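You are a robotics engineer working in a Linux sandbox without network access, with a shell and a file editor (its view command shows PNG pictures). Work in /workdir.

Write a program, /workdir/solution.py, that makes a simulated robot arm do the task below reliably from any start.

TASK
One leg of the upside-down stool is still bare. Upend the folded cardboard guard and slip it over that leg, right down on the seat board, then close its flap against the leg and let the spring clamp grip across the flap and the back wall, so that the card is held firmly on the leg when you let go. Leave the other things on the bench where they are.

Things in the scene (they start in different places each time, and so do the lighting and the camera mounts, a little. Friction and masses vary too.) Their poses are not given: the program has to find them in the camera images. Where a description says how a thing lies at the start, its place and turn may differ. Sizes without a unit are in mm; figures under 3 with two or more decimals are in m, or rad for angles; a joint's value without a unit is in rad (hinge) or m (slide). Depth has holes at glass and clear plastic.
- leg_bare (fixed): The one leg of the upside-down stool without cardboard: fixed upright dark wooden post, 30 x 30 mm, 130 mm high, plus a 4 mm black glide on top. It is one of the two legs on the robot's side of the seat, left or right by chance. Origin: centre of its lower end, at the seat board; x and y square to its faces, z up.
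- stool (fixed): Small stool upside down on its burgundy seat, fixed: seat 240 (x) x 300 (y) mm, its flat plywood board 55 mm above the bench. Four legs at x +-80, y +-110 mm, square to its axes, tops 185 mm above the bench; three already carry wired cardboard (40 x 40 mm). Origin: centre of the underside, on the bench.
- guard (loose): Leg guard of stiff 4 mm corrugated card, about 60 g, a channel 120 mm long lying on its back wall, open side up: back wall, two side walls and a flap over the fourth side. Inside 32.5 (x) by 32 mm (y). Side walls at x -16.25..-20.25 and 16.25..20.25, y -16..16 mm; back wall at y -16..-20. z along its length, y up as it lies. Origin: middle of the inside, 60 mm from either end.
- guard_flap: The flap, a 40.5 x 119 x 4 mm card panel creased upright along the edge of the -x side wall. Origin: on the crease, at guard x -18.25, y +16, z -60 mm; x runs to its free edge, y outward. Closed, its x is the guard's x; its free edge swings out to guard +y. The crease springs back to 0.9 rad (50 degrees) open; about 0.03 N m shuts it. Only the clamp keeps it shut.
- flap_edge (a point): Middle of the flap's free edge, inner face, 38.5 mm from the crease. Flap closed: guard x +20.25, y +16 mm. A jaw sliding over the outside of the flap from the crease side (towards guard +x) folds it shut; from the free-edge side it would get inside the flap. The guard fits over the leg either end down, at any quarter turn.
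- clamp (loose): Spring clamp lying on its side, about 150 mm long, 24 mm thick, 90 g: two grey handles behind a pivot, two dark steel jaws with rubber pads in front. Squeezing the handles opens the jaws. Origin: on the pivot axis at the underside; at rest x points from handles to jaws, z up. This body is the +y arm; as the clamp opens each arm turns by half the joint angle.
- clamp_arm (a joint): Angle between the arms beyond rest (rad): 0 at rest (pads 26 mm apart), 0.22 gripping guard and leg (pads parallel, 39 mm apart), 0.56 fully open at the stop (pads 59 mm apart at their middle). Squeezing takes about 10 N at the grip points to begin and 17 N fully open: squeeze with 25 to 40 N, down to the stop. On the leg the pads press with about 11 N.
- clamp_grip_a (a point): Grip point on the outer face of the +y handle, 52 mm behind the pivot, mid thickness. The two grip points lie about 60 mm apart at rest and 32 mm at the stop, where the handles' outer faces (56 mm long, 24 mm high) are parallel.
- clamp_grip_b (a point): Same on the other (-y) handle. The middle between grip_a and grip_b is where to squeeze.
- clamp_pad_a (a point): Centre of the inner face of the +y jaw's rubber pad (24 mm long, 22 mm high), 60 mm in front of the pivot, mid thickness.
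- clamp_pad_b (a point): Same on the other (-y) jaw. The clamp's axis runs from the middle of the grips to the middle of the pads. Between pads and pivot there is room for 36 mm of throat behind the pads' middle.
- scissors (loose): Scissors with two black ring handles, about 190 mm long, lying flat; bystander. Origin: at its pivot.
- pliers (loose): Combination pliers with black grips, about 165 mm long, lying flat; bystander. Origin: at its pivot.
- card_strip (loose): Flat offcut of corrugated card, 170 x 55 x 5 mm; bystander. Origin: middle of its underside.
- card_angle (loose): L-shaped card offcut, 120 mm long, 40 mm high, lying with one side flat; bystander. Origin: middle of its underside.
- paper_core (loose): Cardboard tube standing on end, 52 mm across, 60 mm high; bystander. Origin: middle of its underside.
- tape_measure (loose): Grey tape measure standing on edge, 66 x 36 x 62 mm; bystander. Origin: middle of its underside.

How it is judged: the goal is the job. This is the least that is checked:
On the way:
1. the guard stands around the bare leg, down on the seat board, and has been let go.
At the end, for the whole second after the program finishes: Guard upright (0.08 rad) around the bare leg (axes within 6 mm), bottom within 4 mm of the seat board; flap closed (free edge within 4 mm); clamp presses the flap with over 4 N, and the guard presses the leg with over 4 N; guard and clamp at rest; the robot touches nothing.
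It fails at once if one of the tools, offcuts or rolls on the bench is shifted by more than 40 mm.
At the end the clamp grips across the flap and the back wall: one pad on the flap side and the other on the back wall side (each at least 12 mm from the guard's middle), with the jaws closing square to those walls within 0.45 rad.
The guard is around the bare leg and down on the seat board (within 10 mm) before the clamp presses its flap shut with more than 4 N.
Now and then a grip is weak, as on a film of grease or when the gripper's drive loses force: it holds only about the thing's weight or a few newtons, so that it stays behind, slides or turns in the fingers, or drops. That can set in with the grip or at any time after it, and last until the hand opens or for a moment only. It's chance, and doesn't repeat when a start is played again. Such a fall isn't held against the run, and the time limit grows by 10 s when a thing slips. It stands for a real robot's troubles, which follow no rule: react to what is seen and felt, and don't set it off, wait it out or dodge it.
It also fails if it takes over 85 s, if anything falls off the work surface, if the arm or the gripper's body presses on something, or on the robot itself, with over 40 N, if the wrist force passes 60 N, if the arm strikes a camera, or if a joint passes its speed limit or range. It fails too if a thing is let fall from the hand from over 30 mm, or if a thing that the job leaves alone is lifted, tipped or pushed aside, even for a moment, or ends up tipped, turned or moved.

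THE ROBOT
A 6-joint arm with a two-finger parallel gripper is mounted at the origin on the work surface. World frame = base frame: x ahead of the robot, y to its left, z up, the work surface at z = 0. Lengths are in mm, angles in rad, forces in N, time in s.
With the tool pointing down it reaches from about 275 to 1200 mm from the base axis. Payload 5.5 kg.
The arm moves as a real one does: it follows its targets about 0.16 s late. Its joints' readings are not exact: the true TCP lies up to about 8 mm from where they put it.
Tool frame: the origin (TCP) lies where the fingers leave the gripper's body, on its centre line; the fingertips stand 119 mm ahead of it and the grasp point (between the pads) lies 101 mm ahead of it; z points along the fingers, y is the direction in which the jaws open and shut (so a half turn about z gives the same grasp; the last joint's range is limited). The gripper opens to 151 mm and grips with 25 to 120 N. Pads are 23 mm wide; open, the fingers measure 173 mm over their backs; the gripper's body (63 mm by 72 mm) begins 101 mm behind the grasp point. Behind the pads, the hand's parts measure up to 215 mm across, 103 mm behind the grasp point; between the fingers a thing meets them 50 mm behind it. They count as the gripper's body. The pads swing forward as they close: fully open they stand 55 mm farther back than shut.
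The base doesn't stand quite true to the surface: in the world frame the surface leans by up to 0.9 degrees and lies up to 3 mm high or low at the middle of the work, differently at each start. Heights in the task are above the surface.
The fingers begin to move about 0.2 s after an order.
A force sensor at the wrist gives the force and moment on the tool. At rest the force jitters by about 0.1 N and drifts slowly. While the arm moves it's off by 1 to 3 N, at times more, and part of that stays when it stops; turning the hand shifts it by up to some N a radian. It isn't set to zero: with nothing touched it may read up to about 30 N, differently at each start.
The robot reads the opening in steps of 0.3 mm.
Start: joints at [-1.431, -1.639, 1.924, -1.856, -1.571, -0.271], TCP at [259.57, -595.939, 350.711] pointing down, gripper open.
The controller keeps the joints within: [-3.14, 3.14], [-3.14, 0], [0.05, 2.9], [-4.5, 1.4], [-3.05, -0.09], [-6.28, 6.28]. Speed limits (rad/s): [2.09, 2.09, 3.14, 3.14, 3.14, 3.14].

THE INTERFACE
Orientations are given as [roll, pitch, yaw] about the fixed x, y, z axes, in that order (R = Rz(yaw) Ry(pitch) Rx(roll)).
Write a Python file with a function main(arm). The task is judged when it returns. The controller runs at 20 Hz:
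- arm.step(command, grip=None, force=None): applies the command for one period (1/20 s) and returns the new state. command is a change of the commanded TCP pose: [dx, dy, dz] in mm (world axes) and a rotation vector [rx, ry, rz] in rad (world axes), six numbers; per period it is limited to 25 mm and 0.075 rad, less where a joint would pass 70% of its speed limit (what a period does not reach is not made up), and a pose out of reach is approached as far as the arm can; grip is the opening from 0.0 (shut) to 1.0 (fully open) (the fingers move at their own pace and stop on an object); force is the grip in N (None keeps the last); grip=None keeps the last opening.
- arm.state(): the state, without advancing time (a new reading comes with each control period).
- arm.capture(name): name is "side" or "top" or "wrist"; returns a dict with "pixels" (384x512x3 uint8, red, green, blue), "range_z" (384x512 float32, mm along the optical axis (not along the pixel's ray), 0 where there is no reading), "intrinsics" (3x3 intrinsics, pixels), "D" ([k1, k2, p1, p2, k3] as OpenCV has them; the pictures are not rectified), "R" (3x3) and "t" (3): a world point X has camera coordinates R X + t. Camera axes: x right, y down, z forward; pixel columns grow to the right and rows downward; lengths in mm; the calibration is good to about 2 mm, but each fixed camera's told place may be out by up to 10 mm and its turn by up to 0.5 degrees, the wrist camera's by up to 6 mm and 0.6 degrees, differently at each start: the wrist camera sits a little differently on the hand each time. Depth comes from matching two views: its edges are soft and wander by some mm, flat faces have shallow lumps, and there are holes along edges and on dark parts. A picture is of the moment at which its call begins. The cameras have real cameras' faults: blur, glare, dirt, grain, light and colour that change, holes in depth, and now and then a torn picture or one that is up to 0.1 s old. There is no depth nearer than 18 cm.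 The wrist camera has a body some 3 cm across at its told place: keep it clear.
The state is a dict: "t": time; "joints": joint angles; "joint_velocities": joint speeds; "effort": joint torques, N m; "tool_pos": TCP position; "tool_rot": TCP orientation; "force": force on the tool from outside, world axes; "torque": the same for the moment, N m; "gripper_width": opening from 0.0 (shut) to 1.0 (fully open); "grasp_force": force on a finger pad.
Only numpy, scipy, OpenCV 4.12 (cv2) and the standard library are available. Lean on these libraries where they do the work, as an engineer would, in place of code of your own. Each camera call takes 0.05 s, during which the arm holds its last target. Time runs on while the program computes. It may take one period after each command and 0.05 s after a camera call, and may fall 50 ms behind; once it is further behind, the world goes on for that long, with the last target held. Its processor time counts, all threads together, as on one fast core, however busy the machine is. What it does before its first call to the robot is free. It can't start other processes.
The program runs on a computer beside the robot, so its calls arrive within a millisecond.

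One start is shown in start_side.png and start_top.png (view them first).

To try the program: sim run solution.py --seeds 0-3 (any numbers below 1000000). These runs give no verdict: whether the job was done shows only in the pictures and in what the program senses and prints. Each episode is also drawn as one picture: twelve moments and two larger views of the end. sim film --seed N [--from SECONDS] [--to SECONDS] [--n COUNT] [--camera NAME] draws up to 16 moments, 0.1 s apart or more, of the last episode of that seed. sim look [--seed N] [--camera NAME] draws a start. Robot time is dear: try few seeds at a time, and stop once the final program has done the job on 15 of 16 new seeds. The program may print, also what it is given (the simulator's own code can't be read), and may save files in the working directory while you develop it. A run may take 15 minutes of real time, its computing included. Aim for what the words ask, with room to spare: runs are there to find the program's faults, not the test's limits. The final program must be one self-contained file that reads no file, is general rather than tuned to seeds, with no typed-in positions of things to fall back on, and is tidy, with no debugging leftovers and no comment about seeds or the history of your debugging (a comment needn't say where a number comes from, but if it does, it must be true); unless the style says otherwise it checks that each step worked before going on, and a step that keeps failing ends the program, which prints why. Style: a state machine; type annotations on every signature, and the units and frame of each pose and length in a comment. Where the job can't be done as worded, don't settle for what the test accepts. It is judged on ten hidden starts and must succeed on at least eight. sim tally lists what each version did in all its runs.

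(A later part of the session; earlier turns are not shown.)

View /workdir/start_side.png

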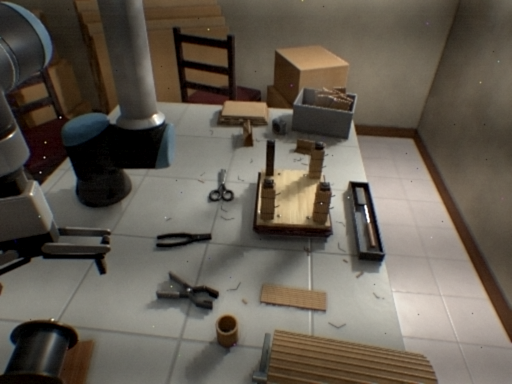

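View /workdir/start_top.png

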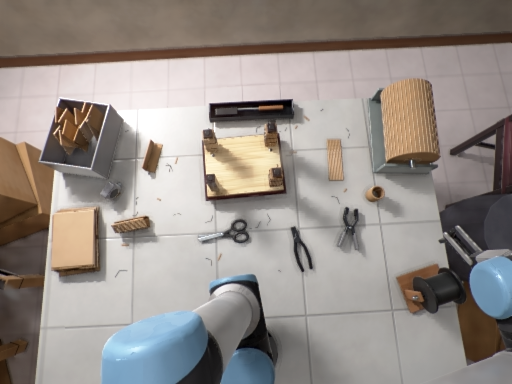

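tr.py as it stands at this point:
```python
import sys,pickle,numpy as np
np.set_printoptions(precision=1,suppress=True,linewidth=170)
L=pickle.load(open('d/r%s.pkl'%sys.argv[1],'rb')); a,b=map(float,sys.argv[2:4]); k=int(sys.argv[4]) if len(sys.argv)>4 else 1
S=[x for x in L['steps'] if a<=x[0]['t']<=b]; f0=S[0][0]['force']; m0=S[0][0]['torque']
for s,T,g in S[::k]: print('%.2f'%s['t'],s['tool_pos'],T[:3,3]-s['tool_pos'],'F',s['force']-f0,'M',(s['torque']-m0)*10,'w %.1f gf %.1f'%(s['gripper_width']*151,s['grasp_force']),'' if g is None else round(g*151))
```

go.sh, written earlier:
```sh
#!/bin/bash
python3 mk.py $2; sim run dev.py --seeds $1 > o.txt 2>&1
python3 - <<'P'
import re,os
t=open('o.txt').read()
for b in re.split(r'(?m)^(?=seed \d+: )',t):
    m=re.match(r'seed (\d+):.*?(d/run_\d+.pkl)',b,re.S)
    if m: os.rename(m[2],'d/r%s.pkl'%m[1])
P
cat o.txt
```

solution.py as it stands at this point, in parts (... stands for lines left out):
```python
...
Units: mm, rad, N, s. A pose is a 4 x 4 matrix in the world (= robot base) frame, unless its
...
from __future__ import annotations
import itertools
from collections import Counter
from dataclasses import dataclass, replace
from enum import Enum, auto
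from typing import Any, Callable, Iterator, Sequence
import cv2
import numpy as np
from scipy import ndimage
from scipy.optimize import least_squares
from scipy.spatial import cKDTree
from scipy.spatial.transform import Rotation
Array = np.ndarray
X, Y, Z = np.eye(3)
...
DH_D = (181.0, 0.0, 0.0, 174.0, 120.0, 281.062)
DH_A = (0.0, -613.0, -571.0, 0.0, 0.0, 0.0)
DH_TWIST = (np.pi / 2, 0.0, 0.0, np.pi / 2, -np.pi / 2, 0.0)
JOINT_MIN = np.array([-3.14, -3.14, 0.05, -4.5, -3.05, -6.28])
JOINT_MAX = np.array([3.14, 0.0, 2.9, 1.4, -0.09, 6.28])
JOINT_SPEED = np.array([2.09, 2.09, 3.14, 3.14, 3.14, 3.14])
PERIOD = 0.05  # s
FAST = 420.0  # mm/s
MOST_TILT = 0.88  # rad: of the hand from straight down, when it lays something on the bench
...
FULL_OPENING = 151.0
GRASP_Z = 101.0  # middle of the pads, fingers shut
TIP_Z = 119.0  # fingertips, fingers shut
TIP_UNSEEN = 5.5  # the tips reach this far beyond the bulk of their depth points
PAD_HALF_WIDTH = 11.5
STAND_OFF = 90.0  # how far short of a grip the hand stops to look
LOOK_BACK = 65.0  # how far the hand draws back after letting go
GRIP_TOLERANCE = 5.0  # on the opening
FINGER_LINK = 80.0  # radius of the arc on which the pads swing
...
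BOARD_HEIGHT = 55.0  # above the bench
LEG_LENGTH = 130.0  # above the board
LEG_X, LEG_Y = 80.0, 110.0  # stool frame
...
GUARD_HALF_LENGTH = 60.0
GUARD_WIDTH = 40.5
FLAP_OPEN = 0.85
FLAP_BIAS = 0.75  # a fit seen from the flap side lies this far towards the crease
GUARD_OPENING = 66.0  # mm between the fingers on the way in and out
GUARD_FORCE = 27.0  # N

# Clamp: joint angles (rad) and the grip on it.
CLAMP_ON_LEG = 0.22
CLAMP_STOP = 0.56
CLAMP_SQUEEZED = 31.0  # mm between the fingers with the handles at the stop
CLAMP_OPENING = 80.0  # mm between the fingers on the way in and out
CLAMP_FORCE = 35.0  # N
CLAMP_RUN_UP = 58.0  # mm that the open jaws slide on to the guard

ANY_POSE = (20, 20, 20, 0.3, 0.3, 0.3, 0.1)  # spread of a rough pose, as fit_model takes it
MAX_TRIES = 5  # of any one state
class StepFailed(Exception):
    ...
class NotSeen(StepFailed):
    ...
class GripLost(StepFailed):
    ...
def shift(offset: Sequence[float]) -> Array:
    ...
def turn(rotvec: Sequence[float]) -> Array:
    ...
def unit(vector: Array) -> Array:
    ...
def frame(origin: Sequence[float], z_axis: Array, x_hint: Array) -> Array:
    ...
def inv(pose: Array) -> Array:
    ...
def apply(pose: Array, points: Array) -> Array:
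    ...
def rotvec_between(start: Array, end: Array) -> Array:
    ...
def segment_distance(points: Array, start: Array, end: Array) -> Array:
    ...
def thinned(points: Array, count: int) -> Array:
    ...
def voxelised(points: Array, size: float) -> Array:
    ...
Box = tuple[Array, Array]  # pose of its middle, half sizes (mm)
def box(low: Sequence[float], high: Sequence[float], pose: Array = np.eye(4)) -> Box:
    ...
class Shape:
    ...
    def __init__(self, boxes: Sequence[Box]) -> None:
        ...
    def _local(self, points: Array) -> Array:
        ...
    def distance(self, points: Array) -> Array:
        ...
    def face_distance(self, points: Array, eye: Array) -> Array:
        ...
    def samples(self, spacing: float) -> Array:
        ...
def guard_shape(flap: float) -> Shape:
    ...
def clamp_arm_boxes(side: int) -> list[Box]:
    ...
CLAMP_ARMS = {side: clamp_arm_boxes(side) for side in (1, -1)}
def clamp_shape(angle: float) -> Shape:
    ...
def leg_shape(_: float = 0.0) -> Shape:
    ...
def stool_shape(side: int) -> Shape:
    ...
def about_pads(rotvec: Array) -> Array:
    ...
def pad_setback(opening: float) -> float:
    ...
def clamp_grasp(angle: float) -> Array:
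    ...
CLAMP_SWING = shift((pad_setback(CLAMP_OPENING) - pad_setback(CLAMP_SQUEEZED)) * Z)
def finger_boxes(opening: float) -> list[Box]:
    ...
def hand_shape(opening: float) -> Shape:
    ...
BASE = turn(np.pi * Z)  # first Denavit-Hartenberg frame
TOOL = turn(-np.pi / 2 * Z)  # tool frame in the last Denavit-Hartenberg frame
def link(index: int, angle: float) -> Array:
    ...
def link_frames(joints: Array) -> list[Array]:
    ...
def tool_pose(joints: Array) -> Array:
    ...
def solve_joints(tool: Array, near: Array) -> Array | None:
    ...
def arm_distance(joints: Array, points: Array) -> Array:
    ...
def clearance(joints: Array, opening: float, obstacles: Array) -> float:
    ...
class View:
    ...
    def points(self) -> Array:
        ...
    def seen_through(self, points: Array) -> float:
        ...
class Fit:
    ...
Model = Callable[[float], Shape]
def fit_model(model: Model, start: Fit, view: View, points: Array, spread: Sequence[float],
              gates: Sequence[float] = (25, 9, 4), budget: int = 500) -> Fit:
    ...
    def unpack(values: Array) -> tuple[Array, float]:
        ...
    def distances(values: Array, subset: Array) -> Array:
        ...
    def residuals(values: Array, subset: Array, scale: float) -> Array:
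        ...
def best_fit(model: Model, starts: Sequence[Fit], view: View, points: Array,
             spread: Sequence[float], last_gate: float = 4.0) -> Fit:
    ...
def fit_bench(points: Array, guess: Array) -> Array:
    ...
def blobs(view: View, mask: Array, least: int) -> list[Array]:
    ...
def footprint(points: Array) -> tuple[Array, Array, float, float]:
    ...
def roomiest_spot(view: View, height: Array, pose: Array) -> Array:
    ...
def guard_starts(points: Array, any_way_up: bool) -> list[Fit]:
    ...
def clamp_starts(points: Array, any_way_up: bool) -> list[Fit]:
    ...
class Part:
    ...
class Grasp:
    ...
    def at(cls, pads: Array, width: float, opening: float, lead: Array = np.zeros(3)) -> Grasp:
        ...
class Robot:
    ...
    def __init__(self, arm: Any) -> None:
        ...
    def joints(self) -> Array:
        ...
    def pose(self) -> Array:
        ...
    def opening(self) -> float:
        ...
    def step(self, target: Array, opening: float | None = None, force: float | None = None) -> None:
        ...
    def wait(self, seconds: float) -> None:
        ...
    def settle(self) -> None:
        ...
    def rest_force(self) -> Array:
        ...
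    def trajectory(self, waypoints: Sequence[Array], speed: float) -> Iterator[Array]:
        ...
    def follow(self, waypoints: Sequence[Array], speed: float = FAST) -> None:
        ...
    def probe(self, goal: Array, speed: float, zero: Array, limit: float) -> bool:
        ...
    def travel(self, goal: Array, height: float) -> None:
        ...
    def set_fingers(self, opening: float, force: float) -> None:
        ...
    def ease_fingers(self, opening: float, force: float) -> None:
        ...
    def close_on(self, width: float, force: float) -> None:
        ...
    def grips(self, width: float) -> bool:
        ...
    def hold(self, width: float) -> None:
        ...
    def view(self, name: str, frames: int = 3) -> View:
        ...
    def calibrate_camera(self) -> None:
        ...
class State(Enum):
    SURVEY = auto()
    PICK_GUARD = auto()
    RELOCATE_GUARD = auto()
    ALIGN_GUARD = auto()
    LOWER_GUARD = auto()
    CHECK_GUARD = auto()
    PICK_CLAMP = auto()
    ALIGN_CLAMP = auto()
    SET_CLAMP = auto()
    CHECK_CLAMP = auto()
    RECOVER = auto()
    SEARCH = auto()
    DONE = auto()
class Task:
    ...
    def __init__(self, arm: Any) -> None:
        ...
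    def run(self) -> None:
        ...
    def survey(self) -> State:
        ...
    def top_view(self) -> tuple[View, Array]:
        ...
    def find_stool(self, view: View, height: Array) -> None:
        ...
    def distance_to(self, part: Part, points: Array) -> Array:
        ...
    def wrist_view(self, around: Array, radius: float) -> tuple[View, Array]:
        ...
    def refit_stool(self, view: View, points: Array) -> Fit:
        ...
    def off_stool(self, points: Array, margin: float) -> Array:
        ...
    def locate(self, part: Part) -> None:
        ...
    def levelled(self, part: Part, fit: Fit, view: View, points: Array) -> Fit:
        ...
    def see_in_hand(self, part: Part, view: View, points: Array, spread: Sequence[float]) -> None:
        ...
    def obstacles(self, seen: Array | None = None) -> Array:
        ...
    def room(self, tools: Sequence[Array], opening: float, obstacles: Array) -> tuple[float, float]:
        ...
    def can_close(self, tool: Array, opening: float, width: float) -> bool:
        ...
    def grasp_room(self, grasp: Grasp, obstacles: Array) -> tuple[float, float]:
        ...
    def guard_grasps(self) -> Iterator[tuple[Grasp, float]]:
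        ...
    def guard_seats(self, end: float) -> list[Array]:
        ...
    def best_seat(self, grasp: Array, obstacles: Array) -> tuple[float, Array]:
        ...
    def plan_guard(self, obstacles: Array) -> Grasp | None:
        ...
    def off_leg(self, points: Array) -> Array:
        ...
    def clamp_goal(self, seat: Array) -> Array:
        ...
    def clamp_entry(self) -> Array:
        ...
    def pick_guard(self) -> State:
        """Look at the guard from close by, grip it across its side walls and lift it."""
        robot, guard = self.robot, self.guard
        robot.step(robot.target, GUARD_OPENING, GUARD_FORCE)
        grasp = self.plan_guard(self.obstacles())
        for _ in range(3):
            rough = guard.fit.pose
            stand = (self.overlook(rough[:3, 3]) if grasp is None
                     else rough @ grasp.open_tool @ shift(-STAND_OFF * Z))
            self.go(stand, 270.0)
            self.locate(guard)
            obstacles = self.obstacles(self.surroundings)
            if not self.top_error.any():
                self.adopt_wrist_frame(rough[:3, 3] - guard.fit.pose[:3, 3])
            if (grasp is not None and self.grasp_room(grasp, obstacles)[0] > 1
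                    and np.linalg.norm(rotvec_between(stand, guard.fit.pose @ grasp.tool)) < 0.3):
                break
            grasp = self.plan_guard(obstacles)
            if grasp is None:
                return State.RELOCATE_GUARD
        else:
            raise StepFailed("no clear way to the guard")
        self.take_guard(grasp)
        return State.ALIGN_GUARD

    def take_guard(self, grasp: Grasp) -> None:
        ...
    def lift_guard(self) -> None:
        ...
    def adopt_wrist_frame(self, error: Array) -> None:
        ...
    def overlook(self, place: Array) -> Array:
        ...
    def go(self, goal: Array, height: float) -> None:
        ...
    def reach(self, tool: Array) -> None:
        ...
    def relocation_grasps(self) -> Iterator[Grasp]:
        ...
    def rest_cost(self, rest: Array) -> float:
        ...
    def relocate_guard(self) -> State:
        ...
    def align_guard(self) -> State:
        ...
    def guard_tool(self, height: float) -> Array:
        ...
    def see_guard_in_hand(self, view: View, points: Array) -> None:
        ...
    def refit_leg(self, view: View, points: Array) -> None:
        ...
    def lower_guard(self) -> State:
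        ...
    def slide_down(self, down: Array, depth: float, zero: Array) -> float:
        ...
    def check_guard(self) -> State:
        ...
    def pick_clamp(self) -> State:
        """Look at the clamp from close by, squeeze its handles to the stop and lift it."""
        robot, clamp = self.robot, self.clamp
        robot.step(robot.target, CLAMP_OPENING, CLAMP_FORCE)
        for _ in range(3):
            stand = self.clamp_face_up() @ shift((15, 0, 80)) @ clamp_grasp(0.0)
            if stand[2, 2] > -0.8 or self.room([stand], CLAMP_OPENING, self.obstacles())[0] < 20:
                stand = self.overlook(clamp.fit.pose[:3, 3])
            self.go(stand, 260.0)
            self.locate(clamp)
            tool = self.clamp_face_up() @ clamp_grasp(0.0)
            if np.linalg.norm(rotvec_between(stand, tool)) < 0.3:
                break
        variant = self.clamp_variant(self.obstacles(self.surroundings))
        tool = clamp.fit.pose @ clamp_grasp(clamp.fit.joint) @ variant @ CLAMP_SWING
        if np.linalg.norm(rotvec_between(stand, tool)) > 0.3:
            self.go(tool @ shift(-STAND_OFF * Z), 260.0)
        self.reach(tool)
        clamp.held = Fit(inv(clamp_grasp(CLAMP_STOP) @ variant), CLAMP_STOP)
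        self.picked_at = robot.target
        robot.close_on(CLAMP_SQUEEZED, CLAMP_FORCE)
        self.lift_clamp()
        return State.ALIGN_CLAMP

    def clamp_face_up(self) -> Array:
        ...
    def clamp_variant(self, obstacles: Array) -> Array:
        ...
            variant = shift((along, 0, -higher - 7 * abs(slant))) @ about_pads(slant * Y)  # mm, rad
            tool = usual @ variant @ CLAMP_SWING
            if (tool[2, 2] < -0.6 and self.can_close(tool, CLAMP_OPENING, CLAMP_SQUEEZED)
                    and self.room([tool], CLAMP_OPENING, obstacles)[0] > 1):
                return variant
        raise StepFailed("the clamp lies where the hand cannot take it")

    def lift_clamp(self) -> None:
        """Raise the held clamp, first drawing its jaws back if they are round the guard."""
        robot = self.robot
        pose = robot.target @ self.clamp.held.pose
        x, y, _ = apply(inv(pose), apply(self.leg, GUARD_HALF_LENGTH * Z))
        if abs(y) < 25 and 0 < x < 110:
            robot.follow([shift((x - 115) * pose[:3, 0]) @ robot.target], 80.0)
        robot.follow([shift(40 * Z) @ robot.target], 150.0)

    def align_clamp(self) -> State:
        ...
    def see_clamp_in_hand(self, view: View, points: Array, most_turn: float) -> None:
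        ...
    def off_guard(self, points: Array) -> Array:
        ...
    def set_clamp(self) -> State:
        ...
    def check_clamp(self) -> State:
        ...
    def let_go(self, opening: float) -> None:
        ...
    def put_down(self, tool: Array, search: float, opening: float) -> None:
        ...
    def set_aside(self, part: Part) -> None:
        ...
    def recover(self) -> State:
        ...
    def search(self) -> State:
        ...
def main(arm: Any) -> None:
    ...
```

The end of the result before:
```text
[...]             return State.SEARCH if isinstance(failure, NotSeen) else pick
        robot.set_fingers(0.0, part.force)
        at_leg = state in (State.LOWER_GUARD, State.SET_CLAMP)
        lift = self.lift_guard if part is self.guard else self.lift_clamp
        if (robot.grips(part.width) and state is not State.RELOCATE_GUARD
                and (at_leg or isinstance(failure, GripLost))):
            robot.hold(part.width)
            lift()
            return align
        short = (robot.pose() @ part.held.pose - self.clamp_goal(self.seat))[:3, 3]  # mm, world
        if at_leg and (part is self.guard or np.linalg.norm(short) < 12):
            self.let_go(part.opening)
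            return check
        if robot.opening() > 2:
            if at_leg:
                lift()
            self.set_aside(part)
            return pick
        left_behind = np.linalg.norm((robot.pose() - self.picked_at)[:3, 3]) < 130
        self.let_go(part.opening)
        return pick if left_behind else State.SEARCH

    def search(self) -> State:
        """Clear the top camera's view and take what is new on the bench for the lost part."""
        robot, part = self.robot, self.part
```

```bash
cd /workdir && python3 - <<'P'
s=open('solution.py').read()
s=s.replace('''CLAMP_SQUEEZED = 31.0''','''CLAMP_PINCHED = 56.0  # mm between the fingers when they hold the clamp but hardly open it
CLAMP_SQUEEZED = 31.0''')
s=s.replace('''        variant = self.clamp_variant(self.obstacles(self.surroundings))
''','''        obstacles = self.obstacles(self.surroundings)
        variant = self.clamp_variant(obstacles)
''')
s=s.replace('''        self.picked_at = robot.target
        robot.close_on(CLAMP_SQUEEZED, CLAMP_FORCE)
''','''        self.picked_at = robot.target
        if apply(inv(self.bench), clamp.fit.pose[:3, 3])[2] < 15:
            self.make_room_for_jaws(obstacles)
        robot.close_on(CLAMP_SQUEEZED, CLAMP_FORCE)
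''')
s=s.replace('''    def lift_clamp(self) -> None:
''','''    def make_room_for_jaws(self, obstacles: Array) -> None:
        """Pinch the clamp and take it off the bench, so that its jaws push nothing as they open."""
        robot, pose = self.robot, self.clamp.fit.pose
        opened, others = clamp_shape(CLAMP_STOP), apply(inv(pose), obstacles)
        offset = max((np.array([0.0, side, 18.0]) for side in (0, 12, -12)),  # mm, clamp frame
                     key=lambda move: min(opened.distance(others - move).min(), 6.0))
        robot.ease_fingers(CLAMP_PINCHED, CLAMP_FORCE)
        robot.set_fingers(CLAMP_PINCHED, CLAMP_FORCE)
        robot.follow([shift(pose[:3, :3] @ offset) @ robot.target], 70.0)

    def lift_clamp(self) -> None:
''')
open('solution.py','w').write(s)
P
awk 'length>100' solution.py; ./go.sh 211 | grep -v "fit guard\|lambda"; python3 tr.py 211 27.2 30.4; sim film --seed 211 --from 27.4 --to 30.4 --n 16 --camera wrist; sim tally | tail -1
```

```text
seed 211: ran (40.64 s, 2.04 s of it while the program computed)
  peaks (forces smoothed over 0.04 s; joint_speed as a share of its limit): {'wrist_N': 16.9, 'joint_speed': 0.52}
  printed:
      0.0 s  SURVEY
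      1.0 s  PICK_GUARD
      9.4 s  ALIGN_GUARD
          fit leg_shape   d [ 0.51 -0.01 -0.  ] deg [-0. -0.  0.] j 0.00 n 2454 q 0.99
          fit leg_shape   d [ 0.4  -0.04  0.  ] deg [-0. -0.  0.] j 0.00 n 2590 q 0.99
     14.2 s  LOWER_GUARD
     21.5 s  CHECK_GUARD
    Guard 3 mm off the leg's axis, -0 mm over the board.
     22.0 s  PICK_CLAMP
          fit clamp_shape d [-6.59  9.06  0.43] deg [ 2.69  2.18 -0.16] j 0.00 n 3100 q 0.96
          fit clamp_shape d [ 0.69  0.01 -0.1 ] deg [ 0.03  0.77 -0.12] j 0.01 n 3111 q 0.97
     29.8 s  ALIGN_CLAMP
          fit clamp_shape d [ 1.27  0.21 -0.91] deg [0.04 0.77 0.03] j 0.57 n 5803 q 0.98
          fit clamp_shape d [-0.06  0.    0.04] deg [ 0.09 -0.01  0.05] j 0.57 n 5826 q 0.97
     34.4 s  SET_CLAMP
     38.0 s  CHECK_CLAMP
          fit clamp_shape d [-4.4   1.37 -1.35] deg [-0.13  0.32 -1.09] j 0.22 n 1858 q 0.97
    Flap shut; clamp open by 0.22 rad, askew by 0.01 rad, its pads at (2, 1, 1) mm in the guard.
    Done: the guard is clamped on the leg.
    cam [2.02 0.3  1.06] top [-7.02  1.23 -1.17] t 38.9583
    d/run_1799221396011.pkl
seed 211 drawn, picture: /workdir/pics/film_104_211.png
1 run
27.22 [ 472.1 -376.4  108. ] [ 0.  -0.  -0.4] F [0. 0. 0.] M [0. 0. 0.] w 80.0 gf 0.0 
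27.27 [ 472.1 -376.4  107.8] [-0.   0.  -0.6] F [0.1 0.2 0.1] M [0.  0.2 0. ] w 80.0 gf 0.0 
27.32 [ 472.1 -376.4  107.5] [-0.  0. -1.] F [ 0.1  0.1 -0.1] M [0.  0.1 0. ] w 80.0 gf 0.0 
27.37 [ 472.1 -376.4  107. ] [-0.   0.  -1.3] F [ 0.1  0.1 -0.5] M [ 0.   0.1 -0.1] w 80.0 gf 0.0 
27.42 [ 472.  -376.4  106.4] [-0.   0.  -1.4] F [ 0.3  0.3 -0.3] M [0.1 0.1 0.1] w 80.0 gf 0.0 
27.47 [ 472.  -376.4  105.7] [-0.   0.  -1.4] F [ 0.5 -0.1 -0.8] M [-0.  0.  0.] w 80.0 gf 0.0 
27.52 [ 472.  -376.3  105.1] [-0.   0.  -1.1] F [ 0.8  0.2 -0.9] M [0.  0.1 0.1] w 80.0 gf 0.0 
27.57 [ 472.  -376.3  104.6] [-0.  -0.  -0.7] F [ 0.3  0.2 -1.2] M [0.1 0.1 0.1] w 80.0 gf 0.0 
27.62 [ 472.  -376.3  104.3] [ 0.  -0.  -0.4] F [ 0.4  0.2 -0.8] M [ 0.1  0.1 -0. ] w 80.0 gf 0.0 
27.67 [ 472.  -376.3  104.1] [ 0.  -0.  -0.2] F [ 0.3  0.4 -0.9] M [0.1 0.  0. ] w 80.0 gf 0.0 
27.72 [ 472.  -376.3  104. ] [ 0.  -0.  -0.1] F [ 0.6  0.2 -1.1] M [-0.   0.   0.1] w 80.0 gf 0.0 77
27.77 [ 471.9 -376.3  104.1] [ 0.  -0.   0.8] F [ 0.8  0.6 -1.4] M [ 0.1  0.1 -0. ] w 80.0 gf 0.0 73
27.82 [ 471.9 -376.3  104.5] [ 0.1 -0.1  1.3] F [ 0.8  0.4 -1.2] M [0.1 0.1 0. ] w 80.0 gf 0.0 70
27.87 [ 472.  -376.3  105.1] [ 0.1 -0.1  1.5] F [ 0.7 -0.2 -0.7] M [0.  0.1 0.1] w 80.0 gf 0.0 66
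27.92 [ 472.  -376.3  105.8] [ 0.1 -0.1  1.6] F [ 0.4  0.1 -1.1] M [0.1 0.1 0.1] w 76.9 gf 0.0 63
27.97 [ 472.  -376.3  106.6] [ 0.  -0.   1.6] F [ 0.1  0.2 -1.1] M [0.1 0.1 0.1] w 73.5 gf 0.0 59
28.02 [ 472.1 -376.4  107.4] [ 0.  -0.   1.6] F [-0.1  0.2 -1. ] M [0.2 0.  0. ] w 70.1 gf 0.0 56
28.07 [ 472.1 -376.4  108.1] [ 0.  -0.   1.5] F [ 0.1  0.2 -0.7] M [-0.   0.2  0. ] w 66.6 gf 0.0 56
28.12 [ 472.1 -376.4  108.7] [-0.   0.   0.9] F [ 0.4  0.4 -0.2] M [0.6 0.4 0.1] w 63.2 gf 8.9 56
28.17 [ 472.1 -376.5  109.1] [-0.   0.   0.4] F [0.1 0.3 0.3] M [0.8 0.7 0.1] w 59.8 gf 9.5 56
28.22 [ 472.3 -376.7  109.7] [-0.2  0.3 -0.1] F [-0.2  0.2  5.5] M [3.1 3.4 0. ] w 56.4 gf 10.4 56
28.27 [ 472.3 -376.7  109.8] [-0.2  0.3 -0.2] F [ 0.5 -0.4  1.5] M [-1.7 -1.8 -0.1] w 56.4 gf 10.1 56
28.32 [ 472.3 -376.7  109.8] [-0.2  0.3 -0.2] F [ 0.8 -0.4  1.3] M [-1.9 -2.  -0. ] w 56.4 gf 10.0 56
28.37 [ 472.3 -376.7  109.8] [-0.2  0.2 -0.2] F [ 0.7 -0.4  0.9] M [-1.9 -2.  -0. ] w 56.4 gf 10.0 
28.42 [ 472.2 -376.6  110. ] [-0.1  0.1  0.8] F [ 0.6 -0.1 -0.6] M [-1.  -1.2 -0. ] w 56.4 gf 10.0 
28.47 [ 472.2 -376.4  110.6] [ 0.1 -0.   2.5] F [ 0.7 -0.4 -2.3] M [-0.5 -0.7 -0. ] w 56.4 gf 10.0 
28.52 [ 472.1 -376.4  111.9] [ 0.2 -0.2  4.7] F [ 0.  -0.  -2.7] M [-0.  -0.1  0.1] w 56.4 gf 10.0 
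28.57 [ 472.1 -376.4  114.1] [ 0.3 -0.2  6. ] F [-0.6 -0.1 -2.2] M [0.4 0.7 0.1] w 56.4 gf 10.0 
28.62 [ 472.2 -376.4  116.9] [ 0.3 -0.3  6.7] F [ 0.4  0.1 -2.1] M [0.3 0.5 0. ] w 56.4 gf 10.0 
28.67 [ 472.3 -376.5  119.9] [ 0.2 -0.2  6.2] F [ 0.3  0.4 -2.6] M [0.3 0.6 0.1] w 56.4 gf 10.0 
28.72 [ 472.5 -376.6  122.6] [ 0.1 -0.1  4.8] F [ 0.3  0.5 -2.1] M [0.2 0.5 0.1] w 56.4 gf 10.0 
28.77 [ 472.5 -376.7  124.6] [ 0.1 -0.   3. ] F [ 0.6 -0.2 -1.6] M [0.1 0.3 0.1] w 56.4 gf 10.0 53
28.82 [ 472.6 -376.7  126. ] [ 0.  -0.   2.2] F [ 0.7  0.1 -2.4] M [0.3 0.5 0. ] w 56.4 gf 10.0 49
28.87 [ 472.6 -376.7  127. ] [ 0.  -0.   1.8] F [ 0.5 -0.  -2.4] M [0.3 0.4 0. ] w 56.4 gf 10.0 45
28.92 [ 472.6 -376.7  127.9] [ 0.1 -0.   1.5] F [ 0.4  0.1 -1.9] M [0.2 0.5 0. ] w 56.4 gf 10.0 42
28.97 [ 472.6 -376.7  128.5] [ 0.1 -0.1  1.4] F [ 0.5 -0.1 -2. ] M [0.3 0.6 0.1] w 53.3 gf 10.6 38
29.02 [ 472.6 -376.7  129.2] [ 0.1 -0.1  1.2] F [ 0.4 -0.  -1.8] M [0.2 0.5 0.1] w 49.5 gf 11.2 35
29.07 [ 472.6 -376.7  129.7] [ 0.1 -0.1  1.1] F [ 0.4  0.3 -1.6] M [0.3 0.5 0.1] w 46.1 gf 11.8 31
29.12 [ 472.6 -376.7  130.2] [ 0.1 -0.1  1. ] F [ 0.4  0.1 -1.4] M [0.2 0.5 0.1] w 42.4 gf 12.5 0
29.17 [ 472.6 -376.7  130.6] [ 0.1 -0.1  0.6] F [ 0.5  0.4 -1.8] M [0.2 0.4 0.1] w 38.9 gf 13.1 0
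29.22 [ 472.7 -376.8  130.8] [ 0.  -0.   0.4] F [ 0.2  0.3 -1.4] M [ 0.1  0.5 -0. ] w 35.2 gf 13.8 0
29.27 [ 472.7 -376.7  131. ] [ 0.  -0.1  0.2] F [ 0.1  0.2 -1.9] M [-0.2  0.7 -0.1] w 31.8 gf 16.6 0
29.32 [ 472.6 -376.7  131. ] [ 0.  -0.1  0.2] F [ 0.2 -0.  -1.9] M [ 0.2  0.5 -0. ] w 29.9 gf 36.9 0
29.37 [ 472.6 -376.7  131.1] [ 0.  -0.1  0.1] F [ 0.3  0.  -1.7] M [0.3 0.5 0. ] w 29.9 gf 36.9 0
29.42 [ 472.6 -376.7  131.1] [ 0.  -0.1  0.1] F [ 0.2  0.  -2. ] M [0.3 0.4 0. ] w 29.9 gf 36.9 0
29.47 [ 472.6 -376.7  131.1] [ 0.1 -0.1  0.1] F [ 0.3 -0.1 -2.1] M [0.1 0.3 0. ] w 29.9 gf 36.9 
29.52 [ 472.6 -376.7  131.5] [ 0.1 -0.1  2.2] F [ 0.6  0.1 -2.8] M [0.2 0.4 0. ] w 29.9 gf 36.9 
29.57 [ 472.5 -376.6  132.9] [ 0.2 -0.2  5.8] F [ 1.   0.3 -2.9] M [0.2 0.4 0.1] w 29.9 gf 36.9 
29.62 [ 472.5 -376.5  136.1] [ 0.2 -0.3 10.1] F [ 1.4  0.3 -2.8] M [ 0.3  0.5 -0. ] w 29.9 gf 36.9 
29.67 [ 472.5 -376.5  140.9] [ 0.2 -0.3 12.8] F [ 0.2  1.2 -2.4] M [0.3 0.5 0. ] w 29.9 gf 36.9 
29.72 [ 472.5 -376.6  146.9] [ 0.1 -0.2 14.3] F [-0.4  0.7 -2.5] M [0.3 0.5 0.1] w 29.9 gf 36.9 
29.77 [ 472.6 -376.8  153.4] [ 0.  -0.  13.7] F [ 0.8 -0.4 -2.1] M [0.3 0.5 0.1] w 29.9 gf 37.0 
29.82 [ 472.8 -376.9  159.4] [-0.1  0.1 11. ] F [ 0.4  1.  -1.8] M [0.3 0.6 0. ] w 29.9 gf 37.0 
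29.87 [ 472.8 -377.   164.1] [-0.1  0.2  7.1] F [ 0.5  0.5 -1.9] M [0.1 0.3 0.1] w 29.9 gf 37.0 
29.92 [ 472.8 -376.9  167.7] [-0.1  0.1  6.5] F [ 0.3  0.5 -1.6] M [0.1 0.3 0. ] w 29.9 gf 36.9 
29.97 [ 472.7 -376.8  171.2] [ 0.  -0.   8.9] F [ 0.2  1.  -2.1] M [0.1 0.5 0.1] w 29.9 gf 36.9 
30.02 [ 472.6 -376.7  176. ] [ 0.1 -0.1 13.2] F [ 0.5  1.  -3.1] M [0.3 0.4 0. ] w 29.9 gf 36.9 
30.07 [ 472.5 -376.6  182.7] [ 0.2 -0.2 18.5] F [-0.   1.1 -3.5] M [0.2 0.5 0.1] w 29.9 gf 36.9 
30.12 [ 472.5 -376.6  191.9] [ 0.2 -0.2 24.3] F [ 0.4  1.  -2.7] M [0.2 0.4 0.1] w 29.9 gf 36.9 
30.17 [ 472.6 -376.7  203.8] [ 0.1 -0.1 30.3] F [ 0.2  1.1 -3.8] M [0.2 0.5 0.1] w 29.9 gf 36.9 
30.22 [ 472.7 -376.9  218.6] [-0.   0.1 36.6] F [ 1.4  1.2 -2.6] M [0.4 0.6 0. ] w 29.9 gf 36.9 
30.27 [ 472.9 -377.1  235.8] [-0.2  0.3 40.3] F [ 0.5  0.4 -2. ] M [-0.1  0.7 -0. ] w 29.9 gf 36.9 
30.32 [ 473.2 -377.2  254.6] [-0.   1.6 41.3] F [ 0.1 -0.1 -2. ] M [-0.9  0.9  0.1] w 29.9 gf 36.9 
30.37 [ 473.9 -376.4  273.6] [ 1.   4.8 39. ] F [ 0.1 -1.  -1.3] M [-2.2  1.3  0. ] w 29.9 gf 36.9 
picture: /workdir/pics/part_26_211.png
The program as it stands hasn't run.
```

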